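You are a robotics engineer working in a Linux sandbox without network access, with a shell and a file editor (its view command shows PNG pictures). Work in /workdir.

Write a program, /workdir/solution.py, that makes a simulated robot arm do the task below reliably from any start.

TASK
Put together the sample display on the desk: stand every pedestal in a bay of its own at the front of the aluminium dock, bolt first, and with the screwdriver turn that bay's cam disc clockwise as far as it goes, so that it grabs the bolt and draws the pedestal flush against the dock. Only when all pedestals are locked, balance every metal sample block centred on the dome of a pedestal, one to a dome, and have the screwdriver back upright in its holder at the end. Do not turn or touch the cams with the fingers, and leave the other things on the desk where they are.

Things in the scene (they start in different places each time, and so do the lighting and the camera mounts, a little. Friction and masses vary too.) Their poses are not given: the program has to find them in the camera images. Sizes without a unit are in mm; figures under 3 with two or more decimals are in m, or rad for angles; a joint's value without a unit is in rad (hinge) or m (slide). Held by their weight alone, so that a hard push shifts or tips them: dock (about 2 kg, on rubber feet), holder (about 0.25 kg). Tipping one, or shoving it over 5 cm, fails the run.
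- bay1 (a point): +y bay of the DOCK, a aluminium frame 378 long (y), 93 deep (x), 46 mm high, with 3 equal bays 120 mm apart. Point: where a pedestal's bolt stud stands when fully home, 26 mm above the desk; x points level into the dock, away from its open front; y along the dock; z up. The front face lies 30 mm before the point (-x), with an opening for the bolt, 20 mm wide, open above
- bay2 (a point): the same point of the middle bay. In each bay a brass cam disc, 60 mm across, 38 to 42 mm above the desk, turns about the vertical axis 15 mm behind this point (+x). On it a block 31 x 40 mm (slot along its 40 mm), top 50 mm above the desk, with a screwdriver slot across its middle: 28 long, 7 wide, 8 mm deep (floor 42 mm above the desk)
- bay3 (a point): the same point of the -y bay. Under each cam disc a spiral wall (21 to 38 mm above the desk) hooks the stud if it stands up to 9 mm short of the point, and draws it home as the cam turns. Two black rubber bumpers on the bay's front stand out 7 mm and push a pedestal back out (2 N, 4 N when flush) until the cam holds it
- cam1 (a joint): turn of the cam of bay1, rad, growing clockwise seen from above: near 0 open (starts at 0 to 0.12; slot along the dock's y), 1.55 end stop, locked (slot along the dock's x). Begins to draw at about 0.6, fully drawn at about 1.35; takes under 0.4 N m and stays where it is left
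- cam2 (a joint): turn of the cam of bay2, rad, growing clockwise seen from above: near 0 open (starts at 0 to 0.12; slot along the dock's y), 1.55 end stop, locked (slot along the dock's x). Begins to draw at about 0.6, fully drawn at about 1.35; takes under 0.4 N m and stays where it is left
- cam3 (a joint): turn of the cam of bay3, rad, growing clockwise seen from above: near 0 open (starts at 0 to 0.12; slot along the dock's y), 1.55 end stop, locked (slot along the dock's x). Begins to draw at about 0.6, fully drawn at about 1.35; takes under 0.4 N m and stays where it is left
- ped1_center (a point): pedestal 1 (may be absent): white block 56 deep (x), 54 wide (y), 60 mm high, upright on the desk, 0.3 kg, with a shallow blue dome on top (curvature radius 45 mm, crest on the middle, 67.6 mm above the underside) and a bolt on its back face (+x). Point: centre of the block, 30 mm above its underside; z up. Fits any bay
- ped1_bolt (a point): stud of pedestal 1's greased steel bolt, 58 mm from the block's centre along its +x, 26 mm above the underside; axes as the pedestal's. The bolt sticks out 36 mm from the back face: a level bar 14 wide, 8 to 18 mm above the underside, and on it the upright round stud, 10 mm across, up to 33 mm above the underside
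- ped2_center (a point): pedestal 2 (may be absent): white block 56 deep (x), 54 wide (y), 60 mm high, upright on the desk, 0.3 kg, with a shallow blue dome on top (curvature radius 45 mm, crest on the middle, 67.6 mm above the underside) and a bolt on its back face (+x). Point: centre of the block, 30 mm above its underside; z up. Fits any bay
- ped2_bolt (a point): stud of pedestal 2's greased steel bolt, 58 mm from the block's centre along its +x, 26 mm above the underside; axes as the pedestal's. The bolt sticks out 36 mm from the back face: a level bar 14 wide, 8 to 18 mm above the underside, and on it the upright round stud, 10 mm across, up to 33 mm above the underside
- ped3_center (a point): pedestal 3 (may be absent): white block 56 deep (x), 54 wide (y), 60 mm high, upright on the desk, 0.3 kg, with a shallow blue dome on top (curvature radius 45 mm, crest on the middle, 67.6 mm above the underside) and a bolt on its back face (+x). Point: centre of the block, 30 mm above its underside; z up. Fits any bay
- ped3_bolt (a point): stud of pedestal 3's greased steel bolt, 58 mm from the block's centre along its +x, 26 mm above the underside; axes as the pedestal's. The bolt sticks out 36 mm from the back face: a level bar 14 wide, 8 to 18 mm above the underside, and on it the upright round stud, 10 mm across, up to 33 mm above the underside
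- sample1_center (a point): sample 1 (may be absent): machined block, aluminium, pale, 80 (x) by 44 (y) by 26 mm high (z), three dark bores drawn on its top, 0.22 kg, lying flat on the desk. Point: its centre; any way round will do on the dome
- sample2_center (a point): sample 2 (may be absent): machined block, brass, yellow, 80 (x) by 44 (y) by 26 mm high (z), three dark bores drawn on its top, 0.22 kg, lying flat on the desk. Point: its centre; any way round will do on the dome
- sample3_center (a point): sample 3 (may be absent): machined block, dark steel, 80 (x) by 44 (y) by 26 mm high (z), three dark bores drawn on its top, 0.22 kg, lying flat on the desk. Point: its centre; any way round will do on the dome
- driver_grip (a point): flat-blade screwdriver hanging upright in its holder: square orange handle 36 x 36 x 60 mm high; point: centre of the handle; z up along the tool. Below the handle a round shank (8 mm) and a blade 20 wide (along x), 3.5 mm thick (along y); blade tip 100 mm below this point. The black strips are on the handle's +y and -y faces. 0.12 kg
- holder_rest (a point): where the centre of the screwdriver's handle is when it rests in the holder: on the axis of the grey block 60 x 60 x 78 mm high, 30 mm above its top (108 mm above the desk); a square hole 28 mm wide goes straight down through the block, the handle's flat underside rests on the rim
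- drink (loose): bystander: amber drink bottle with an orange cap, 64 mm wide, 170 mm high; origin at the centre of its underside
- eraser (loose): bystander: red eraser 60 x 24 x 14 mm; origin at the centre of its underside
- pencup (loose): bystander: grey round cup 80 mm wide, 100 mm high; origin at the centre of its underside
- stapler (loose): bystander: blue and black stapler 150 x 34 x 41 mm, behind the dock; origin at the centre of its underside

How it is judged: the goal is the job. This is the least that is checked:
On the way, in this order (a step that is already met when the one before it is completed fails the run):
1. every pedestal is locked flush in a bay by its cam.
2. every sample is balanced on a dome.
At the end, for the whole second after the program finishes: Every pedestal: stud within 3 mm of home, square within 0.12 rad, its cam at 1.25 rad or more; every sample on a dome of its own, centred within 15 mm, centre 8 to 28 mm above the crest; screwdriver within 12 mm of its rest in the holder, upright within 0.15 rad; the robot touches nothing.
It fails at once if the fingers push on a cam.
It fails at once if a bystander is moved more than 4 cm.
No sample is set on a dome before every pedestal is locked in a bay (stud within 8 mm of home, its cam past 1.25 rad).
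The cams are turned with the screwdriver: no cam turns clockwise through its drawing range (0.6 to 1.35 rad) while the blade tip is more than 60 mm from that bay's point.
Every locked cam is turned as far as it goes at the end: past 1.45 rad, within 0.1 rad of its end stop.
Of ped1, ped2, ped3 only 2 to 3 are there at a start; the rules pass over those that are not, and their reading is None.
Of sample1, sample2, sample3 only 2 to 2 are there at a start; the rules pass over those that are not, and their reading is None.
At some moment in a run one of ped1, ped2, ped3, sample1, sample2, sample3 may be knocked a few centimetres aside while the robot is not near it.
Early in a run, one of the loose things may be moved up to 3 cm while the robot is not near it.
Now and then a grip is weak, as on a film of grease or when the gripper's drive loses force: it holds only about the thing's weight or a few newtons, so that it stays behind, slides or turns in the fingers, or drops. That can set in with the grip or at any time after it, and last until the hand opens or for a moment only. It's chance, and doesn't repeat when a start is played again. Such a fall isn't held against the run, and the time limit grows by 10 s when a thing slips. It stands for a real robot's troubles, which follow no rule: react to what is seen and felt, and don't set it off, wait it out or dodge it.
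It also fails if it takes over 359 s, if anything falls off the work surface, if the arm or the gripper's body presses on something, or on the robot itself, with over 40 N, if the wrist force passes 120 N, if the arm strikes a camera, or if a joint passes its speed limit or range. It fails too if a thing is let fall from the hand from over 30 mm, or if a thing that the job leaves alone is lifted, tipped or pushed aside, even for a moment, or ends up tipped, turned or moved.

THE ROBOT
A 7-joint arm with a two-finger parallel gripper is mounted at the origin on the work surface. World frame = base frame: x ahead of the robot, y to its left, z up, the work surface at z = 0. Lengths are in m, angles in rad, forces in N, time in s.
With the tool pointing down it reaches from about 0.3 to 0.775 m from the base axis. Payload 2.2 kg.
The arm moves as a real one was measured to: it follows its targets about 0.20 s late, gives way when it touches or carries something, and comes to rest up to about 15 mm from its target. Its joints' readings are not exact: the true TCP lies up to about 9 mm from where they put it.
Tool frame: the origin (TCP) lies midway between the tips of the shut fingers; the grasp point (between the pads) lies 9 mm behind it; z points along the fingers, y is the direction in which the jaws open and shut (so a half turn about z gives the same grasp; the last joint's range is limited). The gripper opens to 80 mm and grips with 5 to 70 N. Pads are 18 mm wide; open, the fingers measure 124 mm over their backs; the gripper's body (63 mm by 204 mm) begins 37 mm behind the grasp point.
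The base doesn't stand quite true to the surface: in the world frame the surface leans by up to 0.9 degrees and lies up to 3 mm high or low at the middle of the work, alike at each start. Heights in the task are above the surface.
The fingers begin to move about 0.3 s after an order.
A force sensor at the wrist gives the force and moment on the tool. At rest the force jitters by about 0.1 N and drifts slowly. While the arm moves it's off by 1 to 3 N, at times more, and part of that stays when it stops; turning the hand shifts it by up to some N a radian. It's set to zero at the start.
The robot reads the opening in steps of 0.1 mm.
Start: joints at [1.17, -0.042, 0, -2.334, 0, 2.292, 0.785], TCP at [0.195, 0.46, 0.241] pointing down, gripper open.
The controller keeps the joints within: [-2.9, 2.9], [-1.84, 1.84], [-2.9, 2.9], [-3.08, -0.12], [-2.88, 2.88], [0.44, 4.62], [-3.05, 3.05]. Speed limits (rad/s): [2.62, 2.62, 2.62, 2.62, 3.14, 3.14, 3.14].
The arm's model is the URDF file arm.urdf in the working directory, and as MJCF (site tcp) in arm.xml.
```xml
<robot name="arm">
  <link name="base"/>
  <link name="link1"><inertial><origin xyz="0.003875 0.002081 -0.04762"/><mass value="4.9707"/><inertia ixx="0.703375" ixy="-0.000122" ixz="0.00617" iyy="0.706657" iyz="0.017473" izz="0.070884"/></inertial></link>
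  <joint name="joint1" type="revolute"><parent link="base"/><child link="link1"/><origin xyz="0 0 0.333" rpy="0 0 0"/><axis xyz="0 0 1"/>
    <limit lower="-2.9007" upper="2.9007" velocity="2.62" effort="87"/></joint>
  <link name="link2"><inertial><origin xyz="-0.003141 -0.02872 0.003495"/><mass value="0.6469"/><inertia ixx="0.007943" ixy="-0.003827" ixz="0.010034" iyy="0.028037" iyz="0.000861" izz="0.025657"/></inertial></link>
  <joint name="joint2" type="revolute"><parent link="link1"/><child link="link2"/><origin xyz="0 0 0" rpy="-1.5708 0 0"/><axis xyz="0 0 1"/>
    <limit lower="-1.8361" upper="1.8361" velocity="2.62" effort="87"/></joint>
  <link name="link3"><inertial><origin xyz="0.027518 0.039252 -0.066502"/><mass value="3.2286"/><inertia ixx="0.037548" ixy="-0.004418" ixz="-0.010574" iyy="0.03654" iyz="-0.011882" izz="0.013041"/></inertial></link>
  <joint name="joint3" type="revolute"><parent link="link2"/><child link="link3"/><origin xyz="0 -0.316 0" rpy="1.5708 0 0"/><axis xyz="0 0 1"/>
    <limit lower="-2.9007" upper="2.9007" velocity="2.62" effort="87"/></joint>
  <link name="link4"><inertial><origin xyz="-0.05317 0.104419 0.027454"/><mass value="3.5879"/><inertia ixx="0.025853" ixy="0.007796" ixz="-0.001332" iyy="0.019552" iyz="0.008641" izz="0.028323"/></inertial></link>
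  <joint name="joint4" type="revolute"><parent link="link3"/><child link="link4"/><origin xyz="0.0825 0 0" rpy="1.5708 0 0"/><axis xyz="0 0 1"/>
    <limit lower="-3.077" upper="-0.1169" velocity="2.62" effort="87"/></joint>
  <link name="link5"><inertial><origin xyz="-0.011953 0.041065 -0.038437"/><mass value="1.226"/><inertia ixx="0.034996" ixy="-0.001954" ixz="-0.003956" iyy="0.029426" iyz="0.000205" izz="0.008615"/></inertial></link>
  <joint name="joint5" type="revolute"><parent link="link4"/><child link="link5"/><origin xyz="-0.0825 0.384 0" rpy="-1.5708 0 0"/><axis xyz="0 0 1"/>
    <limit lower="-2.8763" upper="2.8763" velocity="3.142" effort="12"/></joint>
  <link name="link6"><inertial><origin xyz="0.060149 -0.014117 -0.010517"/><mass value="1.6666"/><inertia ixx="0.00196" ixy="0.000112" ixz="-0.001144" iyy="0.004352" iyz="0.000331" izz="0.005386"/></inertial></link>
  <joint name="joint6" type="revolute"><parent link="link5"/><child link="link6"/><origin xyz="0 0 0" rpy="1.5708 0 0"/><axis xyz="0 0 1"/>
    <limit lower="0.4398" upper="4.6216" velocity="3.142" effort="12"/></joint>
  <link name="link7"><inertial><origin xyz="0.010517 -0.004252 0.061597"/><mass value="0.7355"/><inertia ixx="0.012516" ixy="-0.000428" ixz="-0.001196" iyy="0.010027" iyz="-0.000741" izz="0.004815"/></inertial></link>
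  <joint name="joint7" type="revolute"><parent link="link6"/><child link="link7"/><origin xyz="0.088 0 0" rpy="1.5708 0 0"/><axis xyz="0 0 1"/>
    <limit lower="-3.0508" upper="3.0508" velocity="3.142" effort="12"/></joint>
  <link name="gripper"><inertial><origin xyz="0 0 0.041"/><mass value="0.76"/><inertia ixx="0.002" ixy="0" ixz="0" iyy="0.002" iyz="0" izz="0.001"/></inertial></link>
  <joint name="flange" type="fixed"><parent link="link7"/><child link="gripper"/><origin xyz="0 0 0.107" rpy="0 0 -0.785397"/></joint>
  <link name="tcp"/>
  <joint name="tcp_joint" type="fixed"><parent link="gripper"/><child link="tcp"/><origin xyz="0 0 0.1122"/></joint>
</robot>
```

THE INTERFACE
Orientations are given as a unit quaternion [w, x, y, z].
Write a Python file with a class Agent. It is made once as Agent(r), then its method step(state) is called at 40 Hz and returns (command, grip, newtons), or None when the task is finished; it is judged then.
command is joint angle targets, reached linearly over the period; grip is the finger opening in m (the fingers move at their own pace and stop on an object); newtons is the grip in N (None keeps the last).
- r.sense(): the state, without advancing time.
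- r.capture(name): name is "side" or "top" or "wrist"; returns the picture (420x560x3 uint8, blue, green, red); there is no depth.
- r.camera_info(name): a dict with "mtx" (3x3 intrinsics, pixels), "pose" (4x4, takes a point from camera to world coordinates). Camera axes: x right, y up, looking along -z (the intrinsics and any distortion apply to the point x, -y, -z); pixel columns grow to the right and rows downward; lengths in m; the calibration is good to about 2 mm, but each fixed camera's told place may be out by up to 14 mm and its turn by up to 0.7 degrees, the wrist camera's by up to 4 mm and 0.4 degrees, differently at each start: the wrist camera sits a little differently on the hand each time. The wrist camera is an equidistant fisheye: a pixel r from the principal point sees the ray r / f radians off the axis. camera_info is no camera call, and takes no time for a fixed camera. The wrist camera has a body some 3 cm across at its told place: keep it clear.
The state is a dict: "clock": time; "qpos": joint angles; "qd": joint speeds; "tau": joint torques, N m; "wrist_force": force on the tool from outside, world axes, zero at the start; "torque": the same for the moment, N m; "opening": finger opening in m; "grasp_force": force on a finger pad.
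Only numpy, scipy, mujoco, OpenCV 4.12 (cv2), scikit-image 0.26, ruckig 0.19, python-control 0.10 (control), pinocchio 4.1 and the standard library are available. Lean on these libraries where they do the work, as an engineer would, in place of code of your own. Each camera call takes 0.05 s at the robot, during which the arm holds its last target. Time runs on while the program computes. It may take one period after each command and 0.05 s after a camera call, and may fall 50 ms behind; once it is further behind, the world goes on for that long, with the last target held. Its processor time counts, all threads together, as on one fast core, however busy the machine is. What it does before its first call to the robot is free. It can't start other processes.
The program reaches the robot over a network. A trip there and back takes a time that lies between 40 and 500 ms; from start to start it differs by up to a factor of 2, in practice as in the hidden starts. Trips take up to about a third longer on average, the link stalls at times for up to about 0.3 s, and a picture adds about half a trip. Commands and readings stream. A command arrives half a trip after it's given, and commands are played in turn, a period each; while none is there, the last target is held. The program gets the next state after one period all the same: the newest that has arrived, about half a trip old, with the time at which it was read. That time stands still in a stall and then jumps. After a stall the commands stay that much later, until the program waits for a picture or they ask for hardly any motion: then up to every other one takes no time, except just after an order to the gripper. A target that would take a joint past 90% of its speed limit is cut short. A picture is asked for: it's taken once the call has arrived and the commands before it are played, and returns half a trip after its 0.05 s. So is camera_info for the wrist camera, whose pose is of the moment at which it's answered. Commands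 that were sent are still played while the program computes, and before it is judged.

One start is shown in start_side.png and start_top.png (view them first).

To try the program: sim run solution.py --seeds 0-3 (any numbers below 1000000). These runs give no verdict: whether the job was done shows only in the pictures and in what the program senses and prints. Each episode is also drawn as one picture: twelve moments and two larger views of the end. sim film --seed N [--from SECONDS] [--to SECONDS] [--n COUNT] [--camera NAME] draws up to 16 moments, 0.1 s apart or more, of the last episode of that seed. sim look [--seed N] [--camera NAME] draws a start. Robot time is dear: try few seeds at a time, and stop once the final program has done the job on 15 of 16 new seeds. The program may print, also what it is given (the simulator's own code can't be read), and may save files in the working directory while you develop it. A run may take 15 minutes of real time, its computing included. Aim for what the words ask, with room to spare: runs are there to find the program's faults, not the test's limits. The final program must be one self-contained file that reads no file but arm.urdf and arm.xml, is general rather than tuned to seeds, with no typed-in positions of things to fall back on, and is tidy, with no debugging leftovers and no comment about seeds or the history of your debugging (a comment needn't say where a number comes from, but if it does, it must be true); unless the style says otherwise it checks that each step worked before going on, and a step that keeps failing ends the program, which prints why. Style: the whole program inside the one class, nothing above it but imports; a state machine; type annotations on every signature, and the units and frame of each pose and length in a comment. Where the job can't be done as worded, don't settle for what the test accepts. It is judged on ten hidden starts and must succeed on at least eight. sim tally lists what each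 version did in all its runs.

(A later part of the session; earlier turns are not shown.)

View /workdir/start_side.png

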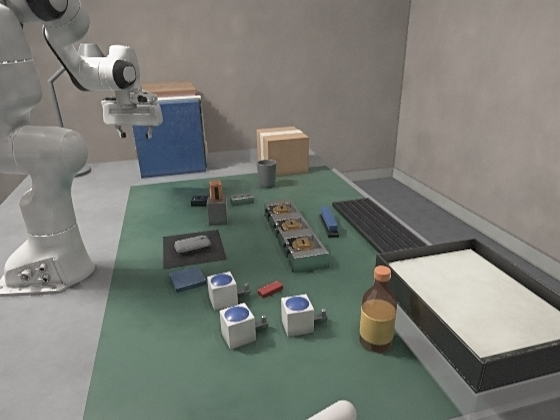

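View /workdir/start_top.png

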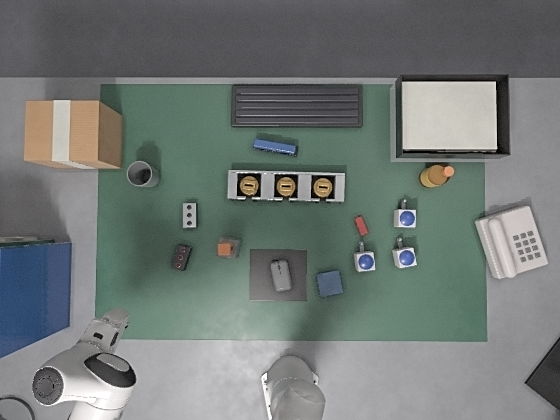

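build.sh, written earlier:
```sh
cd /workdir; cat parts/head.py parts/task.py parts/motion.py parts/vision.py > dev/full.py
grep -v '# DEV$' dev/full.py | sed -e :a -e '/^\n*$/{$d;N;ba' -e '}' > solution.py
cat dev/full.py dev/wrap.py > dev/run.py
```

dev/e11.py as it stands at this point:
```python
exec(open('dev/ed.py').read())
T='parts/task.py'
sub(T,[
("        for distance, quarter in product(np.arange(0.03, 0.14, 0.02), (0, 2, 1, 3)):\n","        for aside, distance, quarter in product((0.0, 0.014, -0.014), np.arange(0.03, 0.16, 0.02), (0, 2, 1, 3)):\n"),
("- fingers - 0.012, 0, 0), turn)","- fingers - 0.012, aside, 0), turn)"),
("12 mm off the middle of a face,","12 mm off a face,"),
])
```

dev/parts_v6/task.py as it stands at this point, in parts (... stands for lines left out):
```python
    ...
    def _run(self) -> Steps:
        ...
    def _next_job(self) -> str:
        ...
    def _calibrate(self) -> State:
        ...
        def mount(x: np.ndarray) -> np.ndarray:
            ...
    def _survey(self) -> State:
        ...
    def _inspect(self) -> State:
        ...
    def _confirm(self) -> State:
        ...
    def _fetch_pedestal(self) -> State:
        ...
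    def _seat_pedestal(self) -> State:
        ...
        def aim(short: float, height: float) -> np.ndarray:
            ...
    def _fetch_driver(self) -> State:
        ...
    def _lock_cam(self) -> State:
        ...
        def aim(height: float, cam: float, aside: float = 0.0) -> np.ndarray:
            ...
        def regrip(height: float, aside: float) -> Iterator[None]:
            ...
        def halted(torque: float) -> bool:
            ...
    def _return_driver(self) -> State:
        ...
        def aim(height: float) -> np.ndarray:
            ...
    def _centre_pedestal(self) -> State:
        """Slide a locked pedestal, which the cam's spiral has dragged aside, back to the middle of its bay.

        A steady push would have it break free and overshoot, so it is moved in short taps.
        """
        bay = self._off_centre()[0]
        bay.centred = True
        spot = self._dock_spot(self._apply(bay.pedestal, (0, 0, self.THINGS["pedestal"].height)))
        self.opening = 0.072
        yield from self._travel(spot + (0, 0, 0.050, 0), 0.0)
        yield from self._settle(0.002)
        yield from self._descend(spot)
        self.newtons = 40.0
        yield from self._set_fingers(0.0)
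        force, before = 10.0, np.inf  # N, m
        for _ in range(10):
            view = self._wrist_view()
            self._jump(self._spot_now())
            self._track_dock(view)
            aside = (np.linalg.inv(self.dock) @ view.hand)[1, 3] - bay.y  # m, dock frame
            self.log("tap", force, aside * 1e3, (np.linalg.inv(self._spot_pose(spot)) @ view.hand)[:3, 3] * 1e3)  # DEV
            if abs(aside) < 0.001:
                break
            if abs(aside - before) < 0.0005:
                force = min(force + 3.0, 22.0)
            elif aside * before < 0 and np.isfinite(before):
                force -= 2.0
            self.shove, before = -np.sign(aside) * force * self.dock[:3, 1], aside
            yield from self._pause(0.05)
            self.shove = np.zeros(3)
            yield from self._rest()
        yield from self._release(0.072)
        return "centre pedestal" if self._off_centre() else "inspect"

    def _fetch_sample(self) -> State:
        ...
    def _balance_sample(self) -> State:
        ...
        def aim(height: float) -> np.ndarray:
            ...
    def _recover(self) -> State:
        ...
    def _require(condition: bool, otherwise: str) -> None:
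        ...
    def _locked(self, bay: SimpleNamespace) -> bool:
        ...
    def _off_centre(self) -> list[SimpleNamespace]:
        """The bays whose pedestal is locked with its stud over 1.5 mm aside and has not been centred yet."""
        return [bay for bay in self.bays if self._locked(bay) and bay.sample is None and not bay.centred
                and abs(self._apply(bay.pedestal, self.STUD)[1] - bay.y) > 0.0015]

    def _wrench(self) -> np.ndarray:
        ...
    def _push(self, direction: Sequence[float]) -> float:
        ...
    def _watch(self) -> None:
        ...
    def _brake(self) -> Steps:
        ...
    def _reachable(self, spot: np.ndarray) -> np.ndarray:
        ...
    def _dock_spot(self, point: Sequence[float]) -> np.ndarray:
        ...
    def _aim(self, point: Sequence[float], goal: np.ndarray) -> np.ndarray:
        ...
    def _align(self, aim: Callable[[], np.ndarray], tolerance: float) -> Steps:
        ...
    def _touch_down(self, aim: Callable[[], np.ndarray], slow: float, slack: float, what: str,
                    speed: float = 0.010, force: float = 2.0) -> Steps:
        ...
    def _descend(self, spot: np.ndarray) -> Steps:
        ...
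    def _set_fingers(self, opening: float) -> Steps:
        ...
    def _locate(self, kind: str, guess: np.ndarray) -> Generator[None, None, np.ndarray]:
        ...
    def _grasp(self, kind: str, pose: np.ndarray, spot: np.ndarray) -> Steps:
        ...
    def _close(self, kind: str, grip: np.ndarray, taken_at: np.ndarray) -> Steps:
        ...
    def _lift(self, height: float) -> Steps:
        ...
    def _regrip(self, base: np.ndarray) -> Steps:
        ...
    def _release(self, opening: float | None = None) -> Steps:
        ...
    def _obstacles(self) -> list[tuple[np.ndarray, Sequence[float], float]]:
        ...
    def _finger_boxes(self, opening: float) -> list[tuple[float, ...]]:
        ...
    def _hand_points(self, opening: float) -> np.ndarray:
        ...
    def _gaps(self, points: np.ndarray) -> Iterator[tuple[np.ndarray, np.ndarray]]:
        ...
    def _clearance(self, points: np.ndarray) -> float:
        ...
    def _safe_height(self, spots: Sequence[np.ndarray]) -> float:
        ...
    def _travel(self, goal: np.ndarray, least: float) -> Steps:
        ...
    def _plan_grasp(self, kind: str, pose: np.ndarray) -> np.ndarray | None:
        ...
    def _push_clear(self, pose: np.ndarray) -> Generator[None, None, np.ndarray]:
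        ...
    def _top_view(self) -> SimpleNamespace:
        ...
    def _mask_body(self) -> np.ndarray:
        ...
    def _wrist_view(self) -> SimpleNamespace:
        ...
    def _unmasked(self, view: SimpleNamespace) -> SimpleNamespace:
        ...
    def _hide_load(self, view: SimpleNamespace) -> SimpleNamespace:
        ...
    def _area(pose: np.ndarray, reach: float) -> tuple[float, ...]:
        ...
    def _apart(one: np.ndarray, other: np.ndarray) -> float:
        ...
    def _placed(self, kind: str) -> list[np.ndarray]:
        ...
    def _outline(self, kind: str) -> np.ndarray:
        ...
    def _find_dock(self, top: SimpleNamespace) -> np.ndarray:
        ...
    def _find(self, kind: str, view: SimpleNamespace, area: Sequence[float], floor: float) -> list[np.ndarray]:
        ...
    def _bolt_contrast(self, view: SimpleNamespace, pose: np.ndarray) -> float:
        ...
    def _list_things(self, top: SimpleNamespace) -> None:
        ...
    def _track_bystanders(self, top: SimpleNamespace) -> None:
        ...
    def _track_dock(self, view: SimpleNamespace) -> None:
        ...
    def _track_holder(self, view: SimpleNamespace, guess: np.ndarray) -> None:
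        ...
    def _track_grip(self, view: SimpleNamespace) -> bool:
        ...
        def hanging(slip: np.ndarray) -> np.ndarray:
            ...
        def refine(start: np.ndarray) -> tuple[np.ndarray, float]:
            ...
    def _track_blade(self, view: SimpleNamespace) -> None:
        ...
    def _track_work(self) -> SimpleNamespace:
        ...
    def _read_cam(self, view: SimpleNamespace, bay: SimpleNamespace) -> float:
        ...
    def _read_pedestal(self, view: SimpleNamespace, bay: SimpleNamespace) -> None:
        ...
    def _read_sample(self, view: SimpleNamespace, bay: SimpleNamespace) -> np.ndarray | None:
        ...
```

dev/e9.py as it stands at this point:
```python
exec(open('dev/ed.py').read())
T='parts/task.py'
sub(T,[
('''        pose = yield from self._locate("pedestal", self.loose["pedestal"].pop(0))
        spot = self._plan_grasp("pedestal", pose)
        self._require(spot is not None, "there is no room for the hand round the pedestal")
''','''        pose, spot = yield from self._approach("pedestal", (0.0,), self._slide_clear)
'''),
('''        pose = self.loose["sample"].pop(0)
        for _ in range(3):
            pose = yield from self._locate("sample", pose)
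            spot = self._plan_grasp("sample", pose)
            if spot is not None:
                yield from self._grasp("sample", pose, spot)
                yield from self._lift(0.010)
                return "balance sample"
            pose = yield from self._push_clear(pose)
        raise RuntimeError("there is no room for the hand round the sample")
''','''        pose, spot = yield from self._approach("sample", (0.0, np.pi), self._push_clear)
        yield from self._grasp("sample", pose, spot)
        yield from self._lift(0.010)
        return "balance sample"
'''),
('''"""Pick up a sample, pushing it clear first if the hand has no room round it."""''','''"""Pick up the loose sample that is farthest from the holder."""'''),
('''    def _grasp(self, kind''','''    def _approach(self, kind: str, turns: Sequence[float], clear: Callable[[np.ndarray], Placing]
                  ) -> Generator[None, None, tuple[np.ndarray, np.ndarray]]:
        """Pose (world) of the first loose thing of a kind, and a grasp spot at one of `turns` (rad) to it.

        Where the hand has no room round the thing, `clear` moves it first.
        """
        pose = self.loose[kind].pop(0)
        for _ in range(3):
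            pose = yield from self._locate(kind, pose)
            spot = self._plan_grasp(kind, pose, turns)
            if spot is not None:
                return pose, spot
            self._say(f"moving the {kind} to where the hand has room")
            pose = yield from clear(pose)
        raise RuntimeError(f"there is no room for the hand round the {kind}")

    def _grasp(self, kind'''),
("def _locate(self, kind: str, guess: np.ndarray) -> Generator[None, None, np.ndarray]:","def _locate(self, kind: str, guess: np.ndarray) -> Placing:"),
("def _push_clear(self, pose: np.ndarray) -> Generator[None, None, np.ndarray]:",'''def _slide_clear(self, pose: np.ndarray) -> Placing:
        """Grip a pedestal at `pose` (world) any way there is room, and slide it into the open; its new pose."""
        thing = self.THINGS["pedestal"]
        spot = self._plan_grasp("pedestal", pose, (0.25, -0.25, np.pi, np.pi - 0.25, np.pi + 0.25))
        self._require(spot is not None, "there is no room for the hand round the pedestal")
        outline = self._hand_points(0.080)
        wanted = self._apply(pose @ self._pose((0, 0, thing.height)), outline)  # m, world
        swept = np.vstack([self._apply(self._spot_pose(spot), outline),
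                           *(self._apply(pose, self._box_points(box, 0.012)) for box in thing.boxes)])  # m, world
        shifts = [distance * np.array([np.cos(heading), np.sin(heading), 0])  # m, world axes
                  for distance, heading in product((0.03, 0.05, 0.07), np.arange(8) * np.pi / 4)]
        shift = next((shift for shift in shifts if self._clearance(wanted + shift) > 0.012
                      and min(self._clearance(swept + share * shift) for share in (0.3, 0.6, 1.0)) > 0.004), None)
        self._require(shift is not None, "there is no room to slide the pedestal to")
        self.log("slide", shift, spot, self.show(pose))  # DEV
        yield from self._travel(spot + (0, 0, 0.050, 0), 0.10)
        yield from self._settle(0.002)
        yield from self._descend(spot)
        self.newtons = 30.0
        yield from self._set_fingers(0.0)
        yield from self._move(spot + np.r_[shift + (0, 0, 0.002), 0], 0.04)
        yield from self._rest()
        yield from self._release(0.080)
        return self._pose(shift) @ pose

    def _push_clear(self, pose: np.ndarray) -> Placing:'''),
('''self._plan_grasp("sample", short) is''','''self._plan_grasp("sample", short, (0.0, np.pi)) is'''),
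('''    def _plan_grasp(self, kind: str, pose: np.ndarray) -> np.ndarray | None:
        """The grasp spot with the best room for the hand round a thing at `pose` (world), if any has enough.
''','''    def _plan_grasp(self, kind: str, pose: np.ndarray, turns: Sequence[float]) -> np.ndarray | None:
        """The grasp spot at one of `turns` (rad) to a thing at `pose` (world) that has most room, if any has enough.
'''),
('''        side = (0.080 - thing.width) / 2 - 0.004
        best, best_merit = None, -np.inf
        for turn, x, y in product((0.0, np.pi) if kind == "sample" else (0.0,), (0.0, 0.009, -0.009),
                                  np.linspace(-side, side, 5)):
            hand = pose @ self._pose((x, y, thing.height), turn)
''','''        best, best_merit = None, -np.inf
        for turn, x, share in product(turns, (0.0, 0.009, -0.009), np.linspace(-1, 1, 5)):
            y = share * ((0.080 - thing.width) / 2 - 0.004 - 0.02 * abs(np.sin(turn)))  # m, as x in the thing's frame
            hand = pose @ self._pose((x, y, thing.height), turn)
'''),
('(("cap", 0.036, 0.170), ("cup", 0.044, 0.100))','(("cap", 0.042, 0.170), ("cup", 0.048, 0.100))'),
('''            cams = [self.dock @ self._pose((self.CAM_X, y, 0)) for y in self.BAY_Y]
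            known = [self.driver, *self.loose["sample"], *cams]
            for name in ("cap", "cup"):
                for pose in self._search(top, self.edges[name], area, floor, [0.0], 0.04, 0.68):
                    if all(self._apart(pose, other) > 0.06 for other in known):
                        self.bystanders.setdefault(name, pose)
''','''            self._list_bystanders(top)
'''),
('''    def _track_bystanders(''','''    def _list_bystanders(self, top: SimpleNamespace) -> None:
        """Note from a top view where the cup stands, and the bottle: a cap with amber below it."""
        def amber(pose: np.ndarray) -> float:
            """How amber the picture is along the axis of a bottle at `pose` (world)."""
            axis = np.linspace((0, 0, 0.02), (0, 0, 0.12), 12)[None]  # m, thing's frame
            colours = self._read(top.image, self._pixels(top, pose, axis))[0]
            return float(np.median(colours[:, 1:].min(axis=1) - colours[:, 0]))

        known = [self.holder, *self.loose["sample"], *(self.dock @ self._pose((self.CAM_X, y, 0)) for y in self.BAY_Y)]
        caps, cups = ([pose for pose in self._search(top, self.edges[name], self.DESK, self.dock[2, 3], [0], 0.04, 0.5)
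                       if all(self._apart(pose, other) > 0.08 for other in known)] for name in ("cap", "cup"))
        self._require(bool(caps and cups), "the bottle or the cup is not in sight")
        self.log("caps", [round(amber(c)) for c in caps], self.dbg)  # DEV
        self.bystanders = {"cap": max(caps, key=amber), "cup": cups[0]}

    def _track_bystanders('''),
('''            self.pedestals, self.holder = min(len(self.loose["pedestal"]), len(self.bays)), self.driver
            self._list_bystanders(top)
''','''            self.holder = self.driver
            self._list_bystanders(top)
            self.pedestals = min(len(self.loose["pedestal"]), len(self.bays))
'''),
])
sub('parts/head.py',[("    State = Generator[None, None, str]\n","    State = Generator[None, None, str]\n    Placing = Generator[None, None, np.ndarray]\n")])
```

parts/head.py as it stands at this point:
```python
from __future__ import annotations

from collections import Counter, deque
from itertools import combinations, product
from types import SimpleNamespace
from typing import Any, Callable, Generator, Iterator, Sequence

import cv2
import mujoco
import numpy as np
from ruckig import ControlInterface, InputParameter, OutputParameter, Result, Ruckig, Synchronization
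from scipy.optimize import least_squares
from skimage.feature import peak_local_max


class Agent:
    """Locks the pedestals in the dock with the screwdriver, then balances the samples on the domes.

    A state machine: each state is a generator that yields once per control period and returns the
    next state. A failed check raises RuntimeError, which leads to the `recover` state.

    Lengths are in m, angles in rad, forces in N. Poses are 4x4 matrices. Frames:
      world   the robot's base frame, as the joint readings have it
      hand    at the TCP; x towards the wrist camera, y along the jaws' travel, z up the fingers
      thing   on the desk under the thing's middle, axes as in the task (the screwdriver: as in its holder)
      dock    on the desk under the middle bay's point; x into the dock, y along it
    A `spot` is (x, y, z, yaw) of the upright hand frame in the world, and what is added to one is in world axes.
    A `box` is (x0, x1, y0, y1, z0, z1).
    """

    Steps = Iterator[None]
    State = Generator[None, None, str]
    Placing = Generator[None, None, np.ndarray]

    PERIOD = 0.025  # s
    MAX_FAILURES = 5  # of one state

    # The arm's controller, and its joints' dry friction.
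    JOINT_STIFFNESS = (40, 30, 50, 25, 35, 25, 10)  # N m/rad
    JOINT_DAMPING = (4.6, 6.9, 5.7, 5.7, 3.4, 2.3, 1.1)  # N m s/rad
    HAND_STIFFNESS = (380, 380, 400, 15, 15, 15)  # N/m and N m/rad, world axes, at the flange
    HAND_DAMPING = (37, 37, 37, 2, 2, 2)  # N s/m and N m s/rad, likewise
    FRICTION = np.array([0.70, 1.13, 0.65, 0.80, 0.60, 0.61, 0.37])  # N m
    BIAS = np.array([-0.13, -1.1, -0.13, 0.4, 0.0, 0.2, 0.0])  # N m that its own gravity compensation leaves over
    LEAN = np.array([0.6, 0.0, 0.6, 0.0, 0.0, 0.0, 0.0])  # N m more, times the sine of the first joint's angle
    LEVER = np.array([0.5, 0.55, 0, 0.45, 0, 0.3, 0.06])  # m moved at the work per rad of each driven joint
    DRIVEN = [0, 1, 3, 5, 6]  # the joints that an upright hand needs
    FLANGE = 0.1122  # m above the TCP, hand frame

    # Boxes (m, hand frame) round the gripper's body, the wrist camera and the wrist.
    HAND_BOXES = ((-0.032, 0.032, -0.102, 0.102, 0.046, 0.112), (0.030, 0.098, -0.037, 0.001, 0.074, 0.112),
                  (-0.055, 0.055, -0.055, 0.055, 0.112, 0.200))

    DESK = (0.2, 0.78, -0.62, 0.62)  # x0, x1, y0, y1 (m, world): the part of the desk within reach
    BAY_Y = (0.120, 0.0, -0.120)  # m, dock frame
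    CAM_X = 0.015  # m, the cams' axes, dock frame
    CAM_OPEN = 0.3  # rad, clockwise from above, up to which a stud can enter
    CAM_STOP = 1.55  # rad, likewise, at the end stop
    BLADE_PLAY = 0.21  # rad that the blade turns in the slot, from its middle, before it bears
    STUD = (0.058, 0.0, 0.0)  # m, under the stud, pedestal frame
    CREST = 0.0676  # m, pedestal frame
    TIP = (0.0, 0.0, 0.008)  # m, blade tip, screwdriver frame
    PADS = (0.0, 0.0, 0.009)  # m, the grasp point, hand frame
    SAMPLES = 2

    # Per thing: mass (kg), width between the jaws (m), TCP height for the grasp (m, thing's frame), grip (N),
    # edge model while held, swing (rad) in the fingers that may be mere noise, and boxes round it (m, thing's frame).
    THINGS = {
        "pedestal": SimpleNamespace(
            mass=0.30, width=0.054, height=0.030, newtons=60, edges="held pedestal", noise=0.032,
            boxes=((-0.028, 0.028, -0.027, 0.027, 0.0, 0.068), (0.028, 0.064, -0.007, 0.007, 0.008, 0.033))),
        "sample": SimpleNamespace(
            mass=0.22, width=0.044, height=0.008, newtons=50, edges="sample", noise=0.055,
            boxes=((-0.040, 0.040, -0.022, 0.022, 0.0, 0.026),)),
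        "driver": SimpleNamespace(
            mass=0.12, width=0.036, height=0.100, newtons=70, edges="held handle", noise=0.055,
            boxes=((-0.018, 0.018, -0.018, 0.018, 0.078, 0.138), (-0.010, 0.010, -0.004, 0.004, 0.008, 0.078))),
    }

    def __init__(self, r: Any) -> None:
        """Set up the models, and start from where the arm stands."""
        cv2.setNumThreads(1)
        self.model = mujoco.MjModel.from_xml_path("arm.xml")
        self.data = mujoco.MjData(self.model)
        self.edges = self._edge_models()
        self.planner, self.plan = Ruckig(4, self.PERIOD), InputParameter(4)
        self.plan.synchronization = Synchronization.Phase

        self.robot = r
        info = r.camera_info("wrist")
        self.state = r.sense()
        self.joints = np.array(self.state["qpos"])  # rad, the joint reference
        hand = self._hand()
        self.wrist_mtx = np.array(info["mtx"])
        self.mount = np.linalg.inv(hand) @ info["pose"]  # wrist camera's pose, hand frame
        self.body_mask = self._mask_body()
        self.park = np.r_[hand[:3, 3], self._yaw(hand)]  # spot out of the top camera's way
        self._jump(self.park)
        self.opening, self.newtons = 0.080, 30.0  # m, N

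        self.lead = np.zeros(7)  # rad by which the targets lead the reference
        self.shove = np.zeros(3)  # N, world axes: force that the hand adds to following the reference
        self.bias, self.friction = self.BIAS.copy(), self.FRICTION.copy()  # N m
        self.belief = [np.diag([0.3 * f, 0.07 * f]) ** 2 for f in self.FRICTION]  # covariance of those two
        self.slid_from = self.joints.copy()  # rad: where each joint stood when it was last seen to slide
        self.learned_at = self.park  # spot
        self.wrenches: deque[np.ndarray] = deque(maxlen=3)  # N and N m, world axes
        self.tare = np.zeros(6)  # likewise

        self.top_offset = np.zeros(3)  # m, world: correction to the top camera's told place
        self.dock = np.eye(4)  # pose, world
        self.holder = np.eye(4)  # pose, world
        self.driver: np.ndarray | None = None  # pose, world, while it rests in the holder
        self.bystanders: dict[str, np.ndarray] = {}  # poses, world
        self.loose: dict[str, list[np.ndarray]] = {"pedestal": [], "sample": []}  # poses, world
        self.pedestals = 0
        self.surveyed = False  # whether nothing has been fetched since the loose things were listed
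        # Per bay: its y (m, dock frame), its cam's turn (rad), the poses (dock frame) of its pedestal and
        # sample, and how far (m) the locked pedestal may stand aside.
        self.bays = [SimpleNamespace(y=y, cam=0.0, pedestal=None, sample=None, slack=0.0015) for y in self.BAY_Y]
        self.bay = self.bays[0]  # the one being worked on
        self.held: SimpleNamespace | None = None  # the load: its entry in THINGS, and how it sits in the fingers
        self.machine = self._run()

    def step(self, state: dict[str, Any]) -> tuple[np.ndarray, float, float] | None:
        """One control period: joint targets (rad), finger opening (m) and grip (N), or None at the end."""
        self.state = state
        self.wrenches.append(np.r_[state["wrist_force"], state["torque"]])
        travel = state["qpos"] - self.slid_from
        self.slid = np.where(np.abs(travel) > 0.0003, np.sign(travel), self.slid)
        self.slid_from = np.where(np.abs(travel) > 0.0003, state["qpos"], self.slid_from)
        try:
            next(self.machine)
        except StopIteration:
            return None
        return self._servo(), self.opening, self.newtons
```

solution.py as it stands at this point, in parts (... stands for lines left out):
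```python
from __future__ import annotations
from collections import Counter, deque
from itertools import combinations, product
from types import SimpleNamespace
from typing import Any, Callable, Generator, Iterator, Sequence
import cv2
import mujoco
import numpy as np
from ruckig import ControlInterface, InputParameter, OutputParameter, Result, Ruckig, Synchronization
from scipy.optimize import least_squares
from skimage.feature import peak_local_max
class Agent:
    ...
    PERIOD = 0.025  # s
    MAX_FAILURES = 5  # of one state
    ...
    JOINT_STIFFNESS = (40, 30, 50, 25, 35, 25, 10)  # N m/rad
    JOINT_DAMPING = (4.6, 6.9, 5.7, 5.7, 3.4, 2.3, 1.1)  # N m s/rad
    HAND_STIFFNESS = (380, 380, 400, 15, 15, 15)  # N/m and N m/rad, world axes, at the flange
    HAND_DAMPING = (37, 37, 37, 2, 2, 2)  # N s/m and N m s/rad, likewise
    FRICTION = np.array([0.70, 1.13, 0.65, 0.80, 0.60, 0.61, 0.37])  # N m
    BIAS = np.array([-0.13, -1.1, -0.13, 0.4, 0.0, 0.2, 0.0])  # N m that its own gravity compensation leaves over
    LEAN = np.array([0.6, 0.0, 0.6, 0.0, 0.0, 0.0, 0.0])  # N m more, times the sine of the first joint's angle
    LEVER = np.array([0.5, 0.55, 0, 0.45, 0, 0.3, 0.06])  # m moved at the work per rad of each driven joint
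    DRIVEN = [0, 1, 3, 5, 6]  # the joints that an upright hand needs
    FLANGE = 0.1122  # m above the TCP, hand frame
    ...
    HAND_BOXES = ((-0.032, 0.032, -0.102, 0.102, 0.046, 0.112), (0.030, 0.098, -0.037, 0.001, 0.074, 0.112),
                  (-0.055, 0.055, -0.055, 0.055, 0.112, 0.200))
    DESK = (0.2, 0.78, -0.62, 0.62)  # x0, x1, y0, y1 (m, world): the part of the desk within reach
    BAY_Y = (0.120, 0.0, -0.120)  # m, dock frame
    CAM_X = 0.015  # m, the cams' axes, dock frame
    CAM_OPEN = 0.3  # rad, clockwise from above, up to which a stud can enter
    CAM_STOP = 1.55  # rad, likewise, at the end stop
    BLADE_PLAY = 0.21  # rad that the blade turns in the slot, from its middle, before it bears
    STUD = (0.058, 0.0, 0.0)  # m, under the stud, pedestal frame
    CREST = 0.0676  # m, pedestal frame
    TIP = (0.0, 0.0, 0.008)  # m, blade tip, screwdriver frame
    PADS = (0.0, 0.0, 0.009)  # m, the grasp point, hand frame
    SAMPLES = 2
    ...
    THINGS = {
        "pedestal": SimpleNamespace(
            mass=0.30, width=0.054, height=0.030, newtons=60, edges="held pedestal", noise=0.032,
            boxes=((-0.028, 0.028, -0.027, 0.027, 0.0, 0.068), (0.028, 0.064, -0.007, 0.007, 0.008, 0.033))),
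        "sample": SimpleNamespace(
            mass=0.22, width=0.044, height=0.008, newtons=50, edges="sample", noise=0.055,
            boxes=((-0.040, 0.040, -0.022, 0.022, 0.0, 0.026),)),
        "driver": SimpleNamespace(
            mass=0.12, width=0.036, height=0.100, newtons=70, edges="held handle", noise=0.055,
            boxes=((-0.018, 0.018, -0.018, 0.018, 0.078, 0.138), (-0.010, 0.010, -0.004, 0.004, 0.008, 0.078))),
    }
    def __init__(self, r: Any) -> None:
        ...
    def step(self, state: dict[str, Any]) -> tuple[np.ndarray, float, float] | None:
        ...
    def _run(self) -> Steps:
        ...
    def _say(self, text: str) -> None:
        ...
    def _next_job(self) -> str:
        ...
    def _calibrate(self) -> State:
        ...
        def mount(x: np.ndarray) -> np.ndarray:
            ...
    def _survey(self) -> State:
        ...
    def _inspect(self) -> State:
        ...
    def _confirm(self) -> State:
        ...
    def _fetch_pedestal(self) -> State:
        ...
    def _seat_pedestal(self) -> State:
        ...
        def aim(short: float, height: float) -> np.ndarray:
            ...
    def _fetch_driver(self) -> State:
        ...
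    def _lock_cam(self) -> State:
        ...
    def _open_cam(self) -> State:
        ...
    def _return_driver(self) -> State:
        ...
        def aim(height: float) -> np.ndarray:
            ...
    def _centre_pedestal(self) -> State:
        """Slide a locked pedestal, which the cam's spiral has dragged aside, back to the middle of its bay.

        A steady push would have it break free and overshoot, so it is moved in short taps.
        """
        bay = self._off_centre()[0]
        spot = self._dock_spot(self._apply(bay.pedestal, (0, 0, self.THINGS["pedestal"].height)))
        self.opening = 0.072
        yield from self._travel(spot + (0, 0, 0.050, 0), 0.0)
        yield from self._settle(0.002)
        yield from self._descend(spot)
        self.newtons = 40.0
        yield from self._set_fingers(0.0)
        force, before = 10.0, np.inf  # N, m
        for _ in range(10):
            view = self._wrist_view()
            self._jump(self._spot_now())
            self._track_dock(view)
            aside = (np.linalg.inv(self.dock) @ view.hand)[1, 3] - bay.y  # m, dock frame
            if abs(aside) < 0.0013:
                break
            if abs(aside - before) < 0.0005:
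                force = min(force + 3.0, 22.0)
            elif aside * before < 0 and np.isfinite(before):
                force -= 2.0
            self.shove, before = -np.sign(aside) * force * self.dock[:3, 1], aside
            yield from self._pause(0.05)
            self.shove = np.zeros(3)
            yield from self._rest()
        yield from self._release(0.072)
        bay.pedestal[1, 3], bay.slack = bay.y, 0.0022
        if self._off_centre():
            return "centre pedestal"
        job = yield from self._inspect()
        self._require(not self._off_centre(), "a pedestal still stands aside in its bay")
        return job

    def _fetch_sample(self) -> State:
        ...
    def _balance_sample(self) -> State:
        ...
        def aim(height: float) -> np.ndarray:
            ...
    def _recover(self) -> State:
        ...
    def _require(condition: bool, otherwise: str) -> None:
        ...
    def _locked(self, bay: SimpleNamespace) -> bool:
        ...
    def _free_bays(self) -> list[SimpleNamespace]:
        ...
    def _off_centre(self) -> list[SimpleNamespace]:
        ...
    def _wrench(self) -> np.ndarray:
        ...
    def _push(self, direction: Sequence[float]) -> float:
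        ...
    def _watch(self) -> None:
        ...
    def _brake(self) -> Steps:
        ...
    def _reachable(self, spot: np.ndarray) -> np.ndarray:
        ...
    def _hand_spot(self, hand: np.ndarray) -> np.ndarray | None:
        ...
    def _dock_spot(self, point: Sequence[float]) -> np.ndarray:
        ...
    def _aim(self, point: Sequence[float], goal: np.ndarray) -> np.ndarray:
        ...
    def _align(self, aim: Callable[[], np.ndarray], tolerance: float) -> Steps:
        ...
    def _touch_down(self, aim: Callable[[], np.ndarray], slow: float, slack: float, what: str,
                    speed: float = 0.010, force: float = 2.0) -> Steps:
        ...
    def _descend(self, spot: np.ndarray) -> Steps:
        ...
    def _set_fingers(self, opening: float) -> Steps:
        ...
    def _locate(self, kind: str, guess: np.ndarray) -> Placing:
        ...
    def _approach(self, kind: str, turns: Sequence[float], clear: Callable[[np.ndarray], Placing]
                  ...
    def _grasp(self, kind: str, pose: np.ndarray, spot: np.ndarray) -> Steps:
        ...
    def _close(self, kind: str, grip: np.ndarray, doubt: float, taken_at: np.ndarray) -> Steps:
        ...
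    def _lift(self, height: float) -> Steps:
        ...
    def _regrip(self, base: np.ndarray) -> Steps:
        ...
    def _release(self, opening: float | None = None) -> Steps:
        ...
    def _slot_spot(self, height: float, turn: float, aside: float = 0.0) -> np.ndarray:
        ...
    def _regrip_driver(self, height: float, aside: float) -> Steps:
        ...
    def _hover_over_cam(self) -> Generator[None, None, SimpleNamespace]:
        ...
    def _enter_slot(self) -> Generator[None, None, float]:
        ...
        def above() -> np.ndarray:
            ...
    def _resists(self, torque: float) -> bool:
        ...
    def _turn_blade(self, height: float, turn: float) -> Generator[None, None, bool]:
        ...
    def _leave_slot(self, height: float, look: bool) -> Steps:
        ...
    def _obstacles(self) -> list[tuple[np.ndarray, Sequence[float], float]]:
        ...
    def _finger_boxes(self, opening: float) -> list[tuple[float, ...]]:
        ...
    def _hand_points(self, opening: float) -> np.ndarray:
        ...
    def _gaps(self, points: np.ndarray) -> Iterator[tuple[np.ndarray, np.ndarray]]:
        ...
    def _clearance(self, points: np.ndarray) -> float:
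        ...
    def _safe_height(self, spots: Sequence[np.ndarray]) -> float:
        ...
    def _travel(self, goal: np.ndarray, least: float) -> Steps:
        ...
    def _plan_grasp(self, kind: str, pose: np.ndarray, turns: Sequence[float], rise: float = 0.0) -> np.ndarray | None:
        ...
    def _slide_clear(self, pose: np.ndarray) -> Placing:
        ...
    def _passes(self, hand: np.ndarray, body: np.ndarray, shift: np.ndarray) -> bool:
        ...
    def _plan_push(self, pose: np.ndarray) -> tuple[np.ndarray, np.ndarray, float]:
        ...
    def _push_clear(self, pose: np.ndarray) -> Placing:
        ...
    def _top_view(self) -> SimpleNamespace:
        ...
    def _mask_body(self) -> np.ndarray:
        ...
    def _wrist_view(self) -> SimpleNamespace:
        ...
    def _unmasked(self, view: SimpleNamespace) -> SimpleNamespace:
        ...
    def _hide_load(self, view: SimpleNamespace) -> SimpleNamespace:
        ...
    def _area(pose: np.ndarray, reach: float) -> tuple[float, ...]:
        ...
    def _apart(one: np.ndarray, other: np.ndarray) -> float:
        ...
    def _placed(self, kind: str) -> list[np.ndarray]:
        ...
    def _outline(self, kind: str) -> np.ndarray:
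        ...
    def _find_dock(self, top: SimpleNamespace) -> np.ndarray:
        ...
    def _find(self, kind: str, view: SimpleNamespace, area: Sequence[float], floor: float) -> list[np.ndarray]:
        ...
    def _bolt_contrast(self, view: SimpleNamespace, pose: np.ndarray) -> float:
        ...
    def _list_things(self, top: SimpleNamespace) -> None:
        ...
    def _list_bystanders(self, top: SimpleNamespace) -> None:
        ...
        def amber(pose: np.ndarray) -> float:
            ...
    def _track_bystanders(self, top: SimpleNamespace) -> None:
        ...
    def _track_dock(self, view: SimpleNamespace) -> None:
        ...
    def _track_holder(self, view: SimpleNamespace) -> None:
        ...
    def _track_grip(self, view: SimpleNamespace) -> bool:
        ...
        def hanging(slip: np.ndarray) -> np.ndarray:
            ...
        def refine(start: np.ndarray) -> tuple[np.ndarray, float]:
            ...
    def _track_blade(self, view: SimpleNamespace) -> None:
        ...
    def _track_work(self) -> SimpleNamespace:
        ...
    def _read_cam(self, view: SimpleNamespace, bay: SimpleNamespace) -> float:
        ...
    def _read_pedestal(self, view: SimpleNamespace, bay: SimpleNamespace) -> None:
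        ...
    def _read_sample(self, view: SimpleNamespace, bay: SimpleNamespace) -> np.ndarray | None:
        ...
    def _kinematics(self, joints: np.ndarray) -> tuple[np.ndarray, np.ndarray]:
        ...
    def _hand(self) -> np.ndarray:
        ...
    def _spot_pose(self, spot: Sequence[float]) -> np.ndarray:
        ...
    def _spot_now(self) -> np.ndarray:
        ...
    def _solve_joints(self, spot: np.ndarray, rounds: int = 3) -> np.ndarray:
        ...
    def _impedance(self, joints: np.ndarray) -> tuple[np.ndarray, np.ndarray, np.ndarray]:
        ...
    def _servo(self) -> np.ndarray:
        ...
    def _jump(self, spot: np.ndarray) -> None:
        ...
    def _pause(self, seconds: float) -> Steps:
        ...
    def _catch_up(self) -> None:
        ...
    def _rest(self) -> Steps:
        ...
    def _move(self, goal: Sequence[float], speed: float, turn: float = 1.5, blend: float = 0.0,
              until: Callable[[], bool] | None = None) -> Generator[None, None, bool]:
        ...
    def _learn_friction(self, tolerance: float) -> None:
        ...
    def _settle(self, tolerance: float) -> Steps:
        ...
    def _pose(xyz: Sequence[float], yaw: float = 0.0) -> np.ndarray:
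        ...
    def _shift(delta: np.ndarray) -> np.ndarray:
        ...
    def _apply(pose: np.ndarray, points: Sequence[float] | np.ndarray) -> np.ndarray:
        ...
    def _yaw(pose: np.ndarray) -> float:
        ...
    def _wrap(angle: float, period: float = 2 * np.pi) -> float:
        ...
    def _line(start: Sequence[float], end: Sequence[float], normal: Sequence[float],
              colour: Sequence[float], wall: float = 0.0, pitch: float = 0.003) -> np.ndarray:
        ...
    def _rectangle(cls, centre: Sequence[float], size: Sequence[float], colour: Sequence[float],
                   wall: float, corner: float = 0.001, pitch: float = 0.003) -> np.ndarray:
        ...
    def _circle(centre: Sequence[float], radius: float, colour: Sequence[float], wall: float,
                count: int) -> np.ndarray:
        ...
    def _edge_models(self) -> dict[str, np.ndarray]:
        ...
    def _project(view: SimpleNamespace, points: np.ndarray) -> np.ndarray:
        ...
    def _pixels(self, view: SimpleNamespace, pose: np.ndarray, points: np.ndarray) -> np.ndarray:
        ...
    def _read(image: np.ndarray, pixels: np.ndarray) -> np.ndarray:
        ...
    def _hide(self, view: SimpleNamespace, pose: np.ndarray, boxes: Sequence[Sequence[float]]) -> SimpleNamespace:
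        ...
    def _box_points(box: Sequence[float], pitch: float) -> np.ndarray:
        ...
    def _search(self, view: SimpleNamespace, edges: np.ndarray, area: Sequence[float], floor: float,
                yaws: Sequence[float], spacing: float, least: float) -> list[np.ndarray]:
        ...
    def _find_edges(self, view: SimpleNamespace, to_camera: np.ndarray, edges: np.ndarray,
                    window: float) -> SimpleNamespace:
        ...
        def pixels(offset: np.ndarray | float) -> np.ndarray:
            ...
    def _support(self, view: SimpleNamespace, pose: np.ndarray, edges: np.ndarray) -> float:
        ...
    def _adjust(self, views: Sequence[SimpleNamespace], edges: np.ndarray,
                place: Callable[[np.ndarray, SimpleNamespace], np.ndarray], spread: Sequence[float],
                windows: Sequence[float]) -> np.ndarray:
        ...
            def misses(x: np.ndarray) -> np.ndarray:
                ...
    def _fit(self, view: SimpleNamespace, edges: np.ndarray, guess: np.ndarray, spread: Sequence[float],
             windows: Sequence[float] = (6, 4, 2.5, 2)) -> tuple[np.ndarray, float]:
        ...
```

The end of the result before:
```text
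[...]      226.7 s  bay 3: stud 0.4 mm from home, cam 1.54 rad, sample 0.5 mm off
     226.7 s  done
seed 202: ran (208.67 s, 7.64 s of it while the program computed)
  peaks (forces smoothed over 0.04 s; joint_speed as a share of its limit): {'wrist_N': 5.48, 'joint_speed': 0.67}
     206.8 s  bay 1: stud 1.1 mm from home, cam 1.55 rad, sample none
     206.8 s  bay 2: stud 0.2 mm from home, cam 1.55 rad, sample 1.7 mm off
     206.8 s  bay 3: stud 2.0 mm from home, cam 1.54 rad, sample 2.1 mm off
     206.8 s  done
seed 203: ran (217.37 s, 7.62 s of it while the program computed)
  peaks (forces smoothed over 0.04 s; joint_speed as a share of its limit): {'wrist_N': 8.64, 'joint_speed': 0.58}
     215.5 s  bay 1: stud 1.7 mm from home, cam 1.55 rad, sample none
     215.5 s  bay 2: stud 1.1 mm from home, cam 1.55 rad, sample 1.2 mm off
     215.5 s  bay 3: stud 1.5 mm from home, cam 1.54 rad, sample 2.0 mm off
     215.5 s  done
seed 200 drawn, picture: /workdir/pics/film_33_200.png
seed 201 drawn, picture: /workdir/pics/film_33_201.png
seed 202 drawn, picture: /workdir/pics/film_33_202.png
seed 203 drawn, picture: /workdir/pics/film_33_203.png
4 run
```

```bash
cd /workdir; python - <<'EOF'
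exec(open('dev/ed.py').read())
T='parts/task.py'
sub(T,[('''        bay = self._off_centre()[0]
''','''        bay = self._off_centre()[0]
        bay.tries += 1
        self._require(bay.tries <= 3, "the pedestal does not stay in the middle of its bay")
'''),
('''        force, before = 10.0, np.inf  # N, m
        for _ in range(10):
''','''        force, before = 10.0, np.inf  # N, m
        for _ in range(12):
'''),
('''            if abs(aside) < 0.0013:
                break
            if abs(aside - before) < 0.0005:
                force = min(force + 3.0, 22.0)
            elif aside * before < 0 and np.isfinite(before):
                force -= 2.0
            self.shove, before = -np.sign(aside) * force * self.dock[:3, 1], aside
''','''            if abs(aside) < 0.0008:
                break
            if abs(aside - before) < 0.0003:
                force = min(force + 1.5, 22.0)
            elif aside * before < 0 and np.isfinite(before):
                force -= 1.0
            tap = force if abs(aside) > 0.002 else 0.8 * force  # N
            self.shove, before = -np.sign(aside) * tap * self.dock[:3, 1], aside
'''),
('''        bay.pedestal[1, 3], bay.slack = bay.y, 0.0022
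        if self._off_centre():
            return "centre pedestal"
        job = yield from self._inspect()
        self._require(not self._off_centre(), "a pedestal still stands aside in its bay")
        return job
''','''        bay.pedestal[1, 3] = bay.y + aside
        return "centre pedestal" if self._off_centre() else "inspect"
'''),
('''        return [bay for bay in self.bays
                if self._locked(bay) and bay.sample is None and abs(bay.pedestal[1, 3] - bay.y) > bay.slack]
''','''        slack = (0.0015, 0.0019, 0.0028)  # m: before it is centred, after one try, after more
        return [bay for bay in self.bays if self._locked(bay) and bay.sample is None
                and abs(bay.pedestal[1, 3] - bay.y) > slack[min(bay.tries, 2)]]
''')])
sub('parts/head.py',[("sample, and how far (m) the locked pedestal may stand aside.","sample, and how often the pedestal has been centred."),("slack=0.0015","tries=0")])
EOF
sh build.sh; rm data/08*; sim run dev/run.py --seeds 202-203 | grep -v peaks; for f in data/0*.log; do awk '/return driver/{p=1} /fetch sample/{if(p)q=1} p&&!q' $f | grep -E "tap|ped \[|holder|rests" | cut -c1-120; grep "slot's" $f | cut -c1-120; done
```

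```text
seed 202: ran (210.81 s, 8.3 s of it while the program computed)
  printed:
    tag 090453_432
     169.1 s  the sample has slipped in the fingers
     169.1 s  gripping the sample anew
     208.4 s  bay 1: stud 0.1 mm from home, cam 1.55 rad, sample none
     208.4 s  bay 2: stud 0.2 mm from home, cam 1.55 rad, sample 1.9 mm off
     208.4 s  bay 3: stud 0.7 mm from home, cam 1.54 rad, sample 2.5 mm off
     208.4 s  done
seed 203: ran (226.58 s, 8.75 s of it while the program computed)
  printed:
    tag 090453_413
      38.9 s  moving the pedestal to where the hand has room
     224.1 s  bay 1: stud 1.6 mm from home, cam 1.55 rad, sample none
     224.1 s  bay 2: stud 0.5 mm from home, cam 1.55 rad, sample 0.6 mm off
     224.1 s  bay 3: stud 0.7 mm from home, cam 1.54 rad, sample 1.6 mm off
     224.1 s  done
seed 202 drawn, picture: /workdir/pics/film_35_202.png
seed 203 drawn, picture: /workdir/pics/film_35_203.png
2 run
    149.3 [v45] holder [ -0.4   1.5   0.3  -0.   -0.  -21.1] 0.576
    154.5 [v45] touch the holder's rim True [ 0.125  0.377 -0.803  0.04 ] [-0.754 -0.236  2.114 -0.033  0.158  0.001]
    156.6 [v46] driver rests [-3.2  1.  -6.4  0.  -0.3 -0.1] 0.949
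    158.5 [v47] ped [-0.134  2.1   -0.071] 0.0 0.99
    158.5 [v47] ped [-0.062  2.454 -0.082] 0.0 0.99
    158.5 [v47] ped [-0.122  2.614 -0.094] 0.0 1.0
    163.2 [v48] tap 10.0 1.046 [-0.383  0.367  0.18 ]
    163.8 [v49] tap 10.0 -0.591 [-0.026 -1.197  0.112]
    169.3 [v50] tap 10.0 2.955 [ 0.309 -0.265  0.044]
    170.0 [v51] tap 10.0 1.776 [ 0.383 -1.484  0.059]
    170.7 [v52] tap 10.0 1.601 [ 0.368 -1.756  0.054]
    171.4 [v53] tap 11.5 0.773 [ 0.347 -2.514  0.066]
    176.7 [v54] tap 10.0 3.168 [-0.338 -0.269  0.109]
    177.4 [v55] tap 10.0 1.699 [-0.528 -1.792  0.097]
    178.0 [v56] tap 10.0 0.255 [-0.72  -3.416  0.141]
    181.2 [v57] ped [-0.435 -1.324 -0.073] 0.0 0.97
    181.2 [v57] ped [-0.335  0.388 -0.089] 0.0 0.98
    181.2 [v57] ped [-0.559 -0.337 -0.09 ] 0.0 0.99
    108.5 [v37] touch the slot's floor True [ 0.695 -0.372 -0.425 -2.56 ] [-0.332  0.381  2.01   0.018  0.123 -0.006]
    123.2 [v40] touch the slot's floor True [ 0.331 -0.507 -0.326 -2.195] [-0.412  0.03   2.044 -0.006  0.117 -0.003]
    138.4 [v43] touch the slot's floor True [ 1.033  0.416 -1.112  1.375] [-0.244 -0.001  2.016 -0.026  0.107  0.004]
    129.5 [v43] holder [ 0.2  0.7 -0.4  0.  -0.  23.6] 0.657
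    134.7 [v43] touch the holder's rim True [ 0.141  0.451 -0.549  1.787] [-0.42  -0.396  2.002 -0.088  0.145 -0.004]
    136.9 [v44] driver rests [ 2.3 -0.4  0.5 -0.   0.1  0.3] 0.949
    138.7 [v45] ped [ 0.081  2.982 -0.063] 0.0 0.96
    138.7 [v45] ped [ 0.122  2.787 -0.044] 0.0 0.96
    138.7 [v45] ped [ 0.062  3.152 -0.032] 0.0 0.98
    143.4 [v46] tap 10.0 1.761 [ 0.696  0.406 -0.093]
    144.0 [v47] tap 10.0 0.044 [ 0.903 -1.193 -0.093]
    149.3 [v48] tap 10.0 2.497 [-0.508 -0.864  0.435]
    149.8 [v49] tap 10.0 -0.048 [-0.652 -3.468  0.451]
    155.0 [v50] tap 10.0 2.796 [ 0.752 -1.121 -0.282]
    155.6 [v51] tap 10.0 1.526 [ 0.662 -2.432 -0.136]
    156.1 [v52] tap 10.0 -0.261 [ 0.448 -4.158  0.004]
    159.5 [v53] ped [-0.152 -0.27  -0.092] 0.0 0.94
    159.5 [v53] ped [-0.235  0.212 -0.095] 0.0 0.97
    159.5 [v53] ped [-0.388  0.632 -0.032] 0.0 0.96
     91.6 [v35] touch the slot's floor True [ 0.714 -0.511 -0.209  0.653] [-0.268  0.236  2.207  0.012  0.104 -0.   ]
    105.3 [v38] touch the slot's floor True [ 0.066  0.01  -0.216 -1.474] [-0.336  0.322  2.327  0.002  0.11   0.009]
    118.8 [v41] touch the slot's floor True [ 0.683 -0.438 -0.145  0.75 ] [-0.316 -0.049  2.006 -0.018  0.095 -0.   ]
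```

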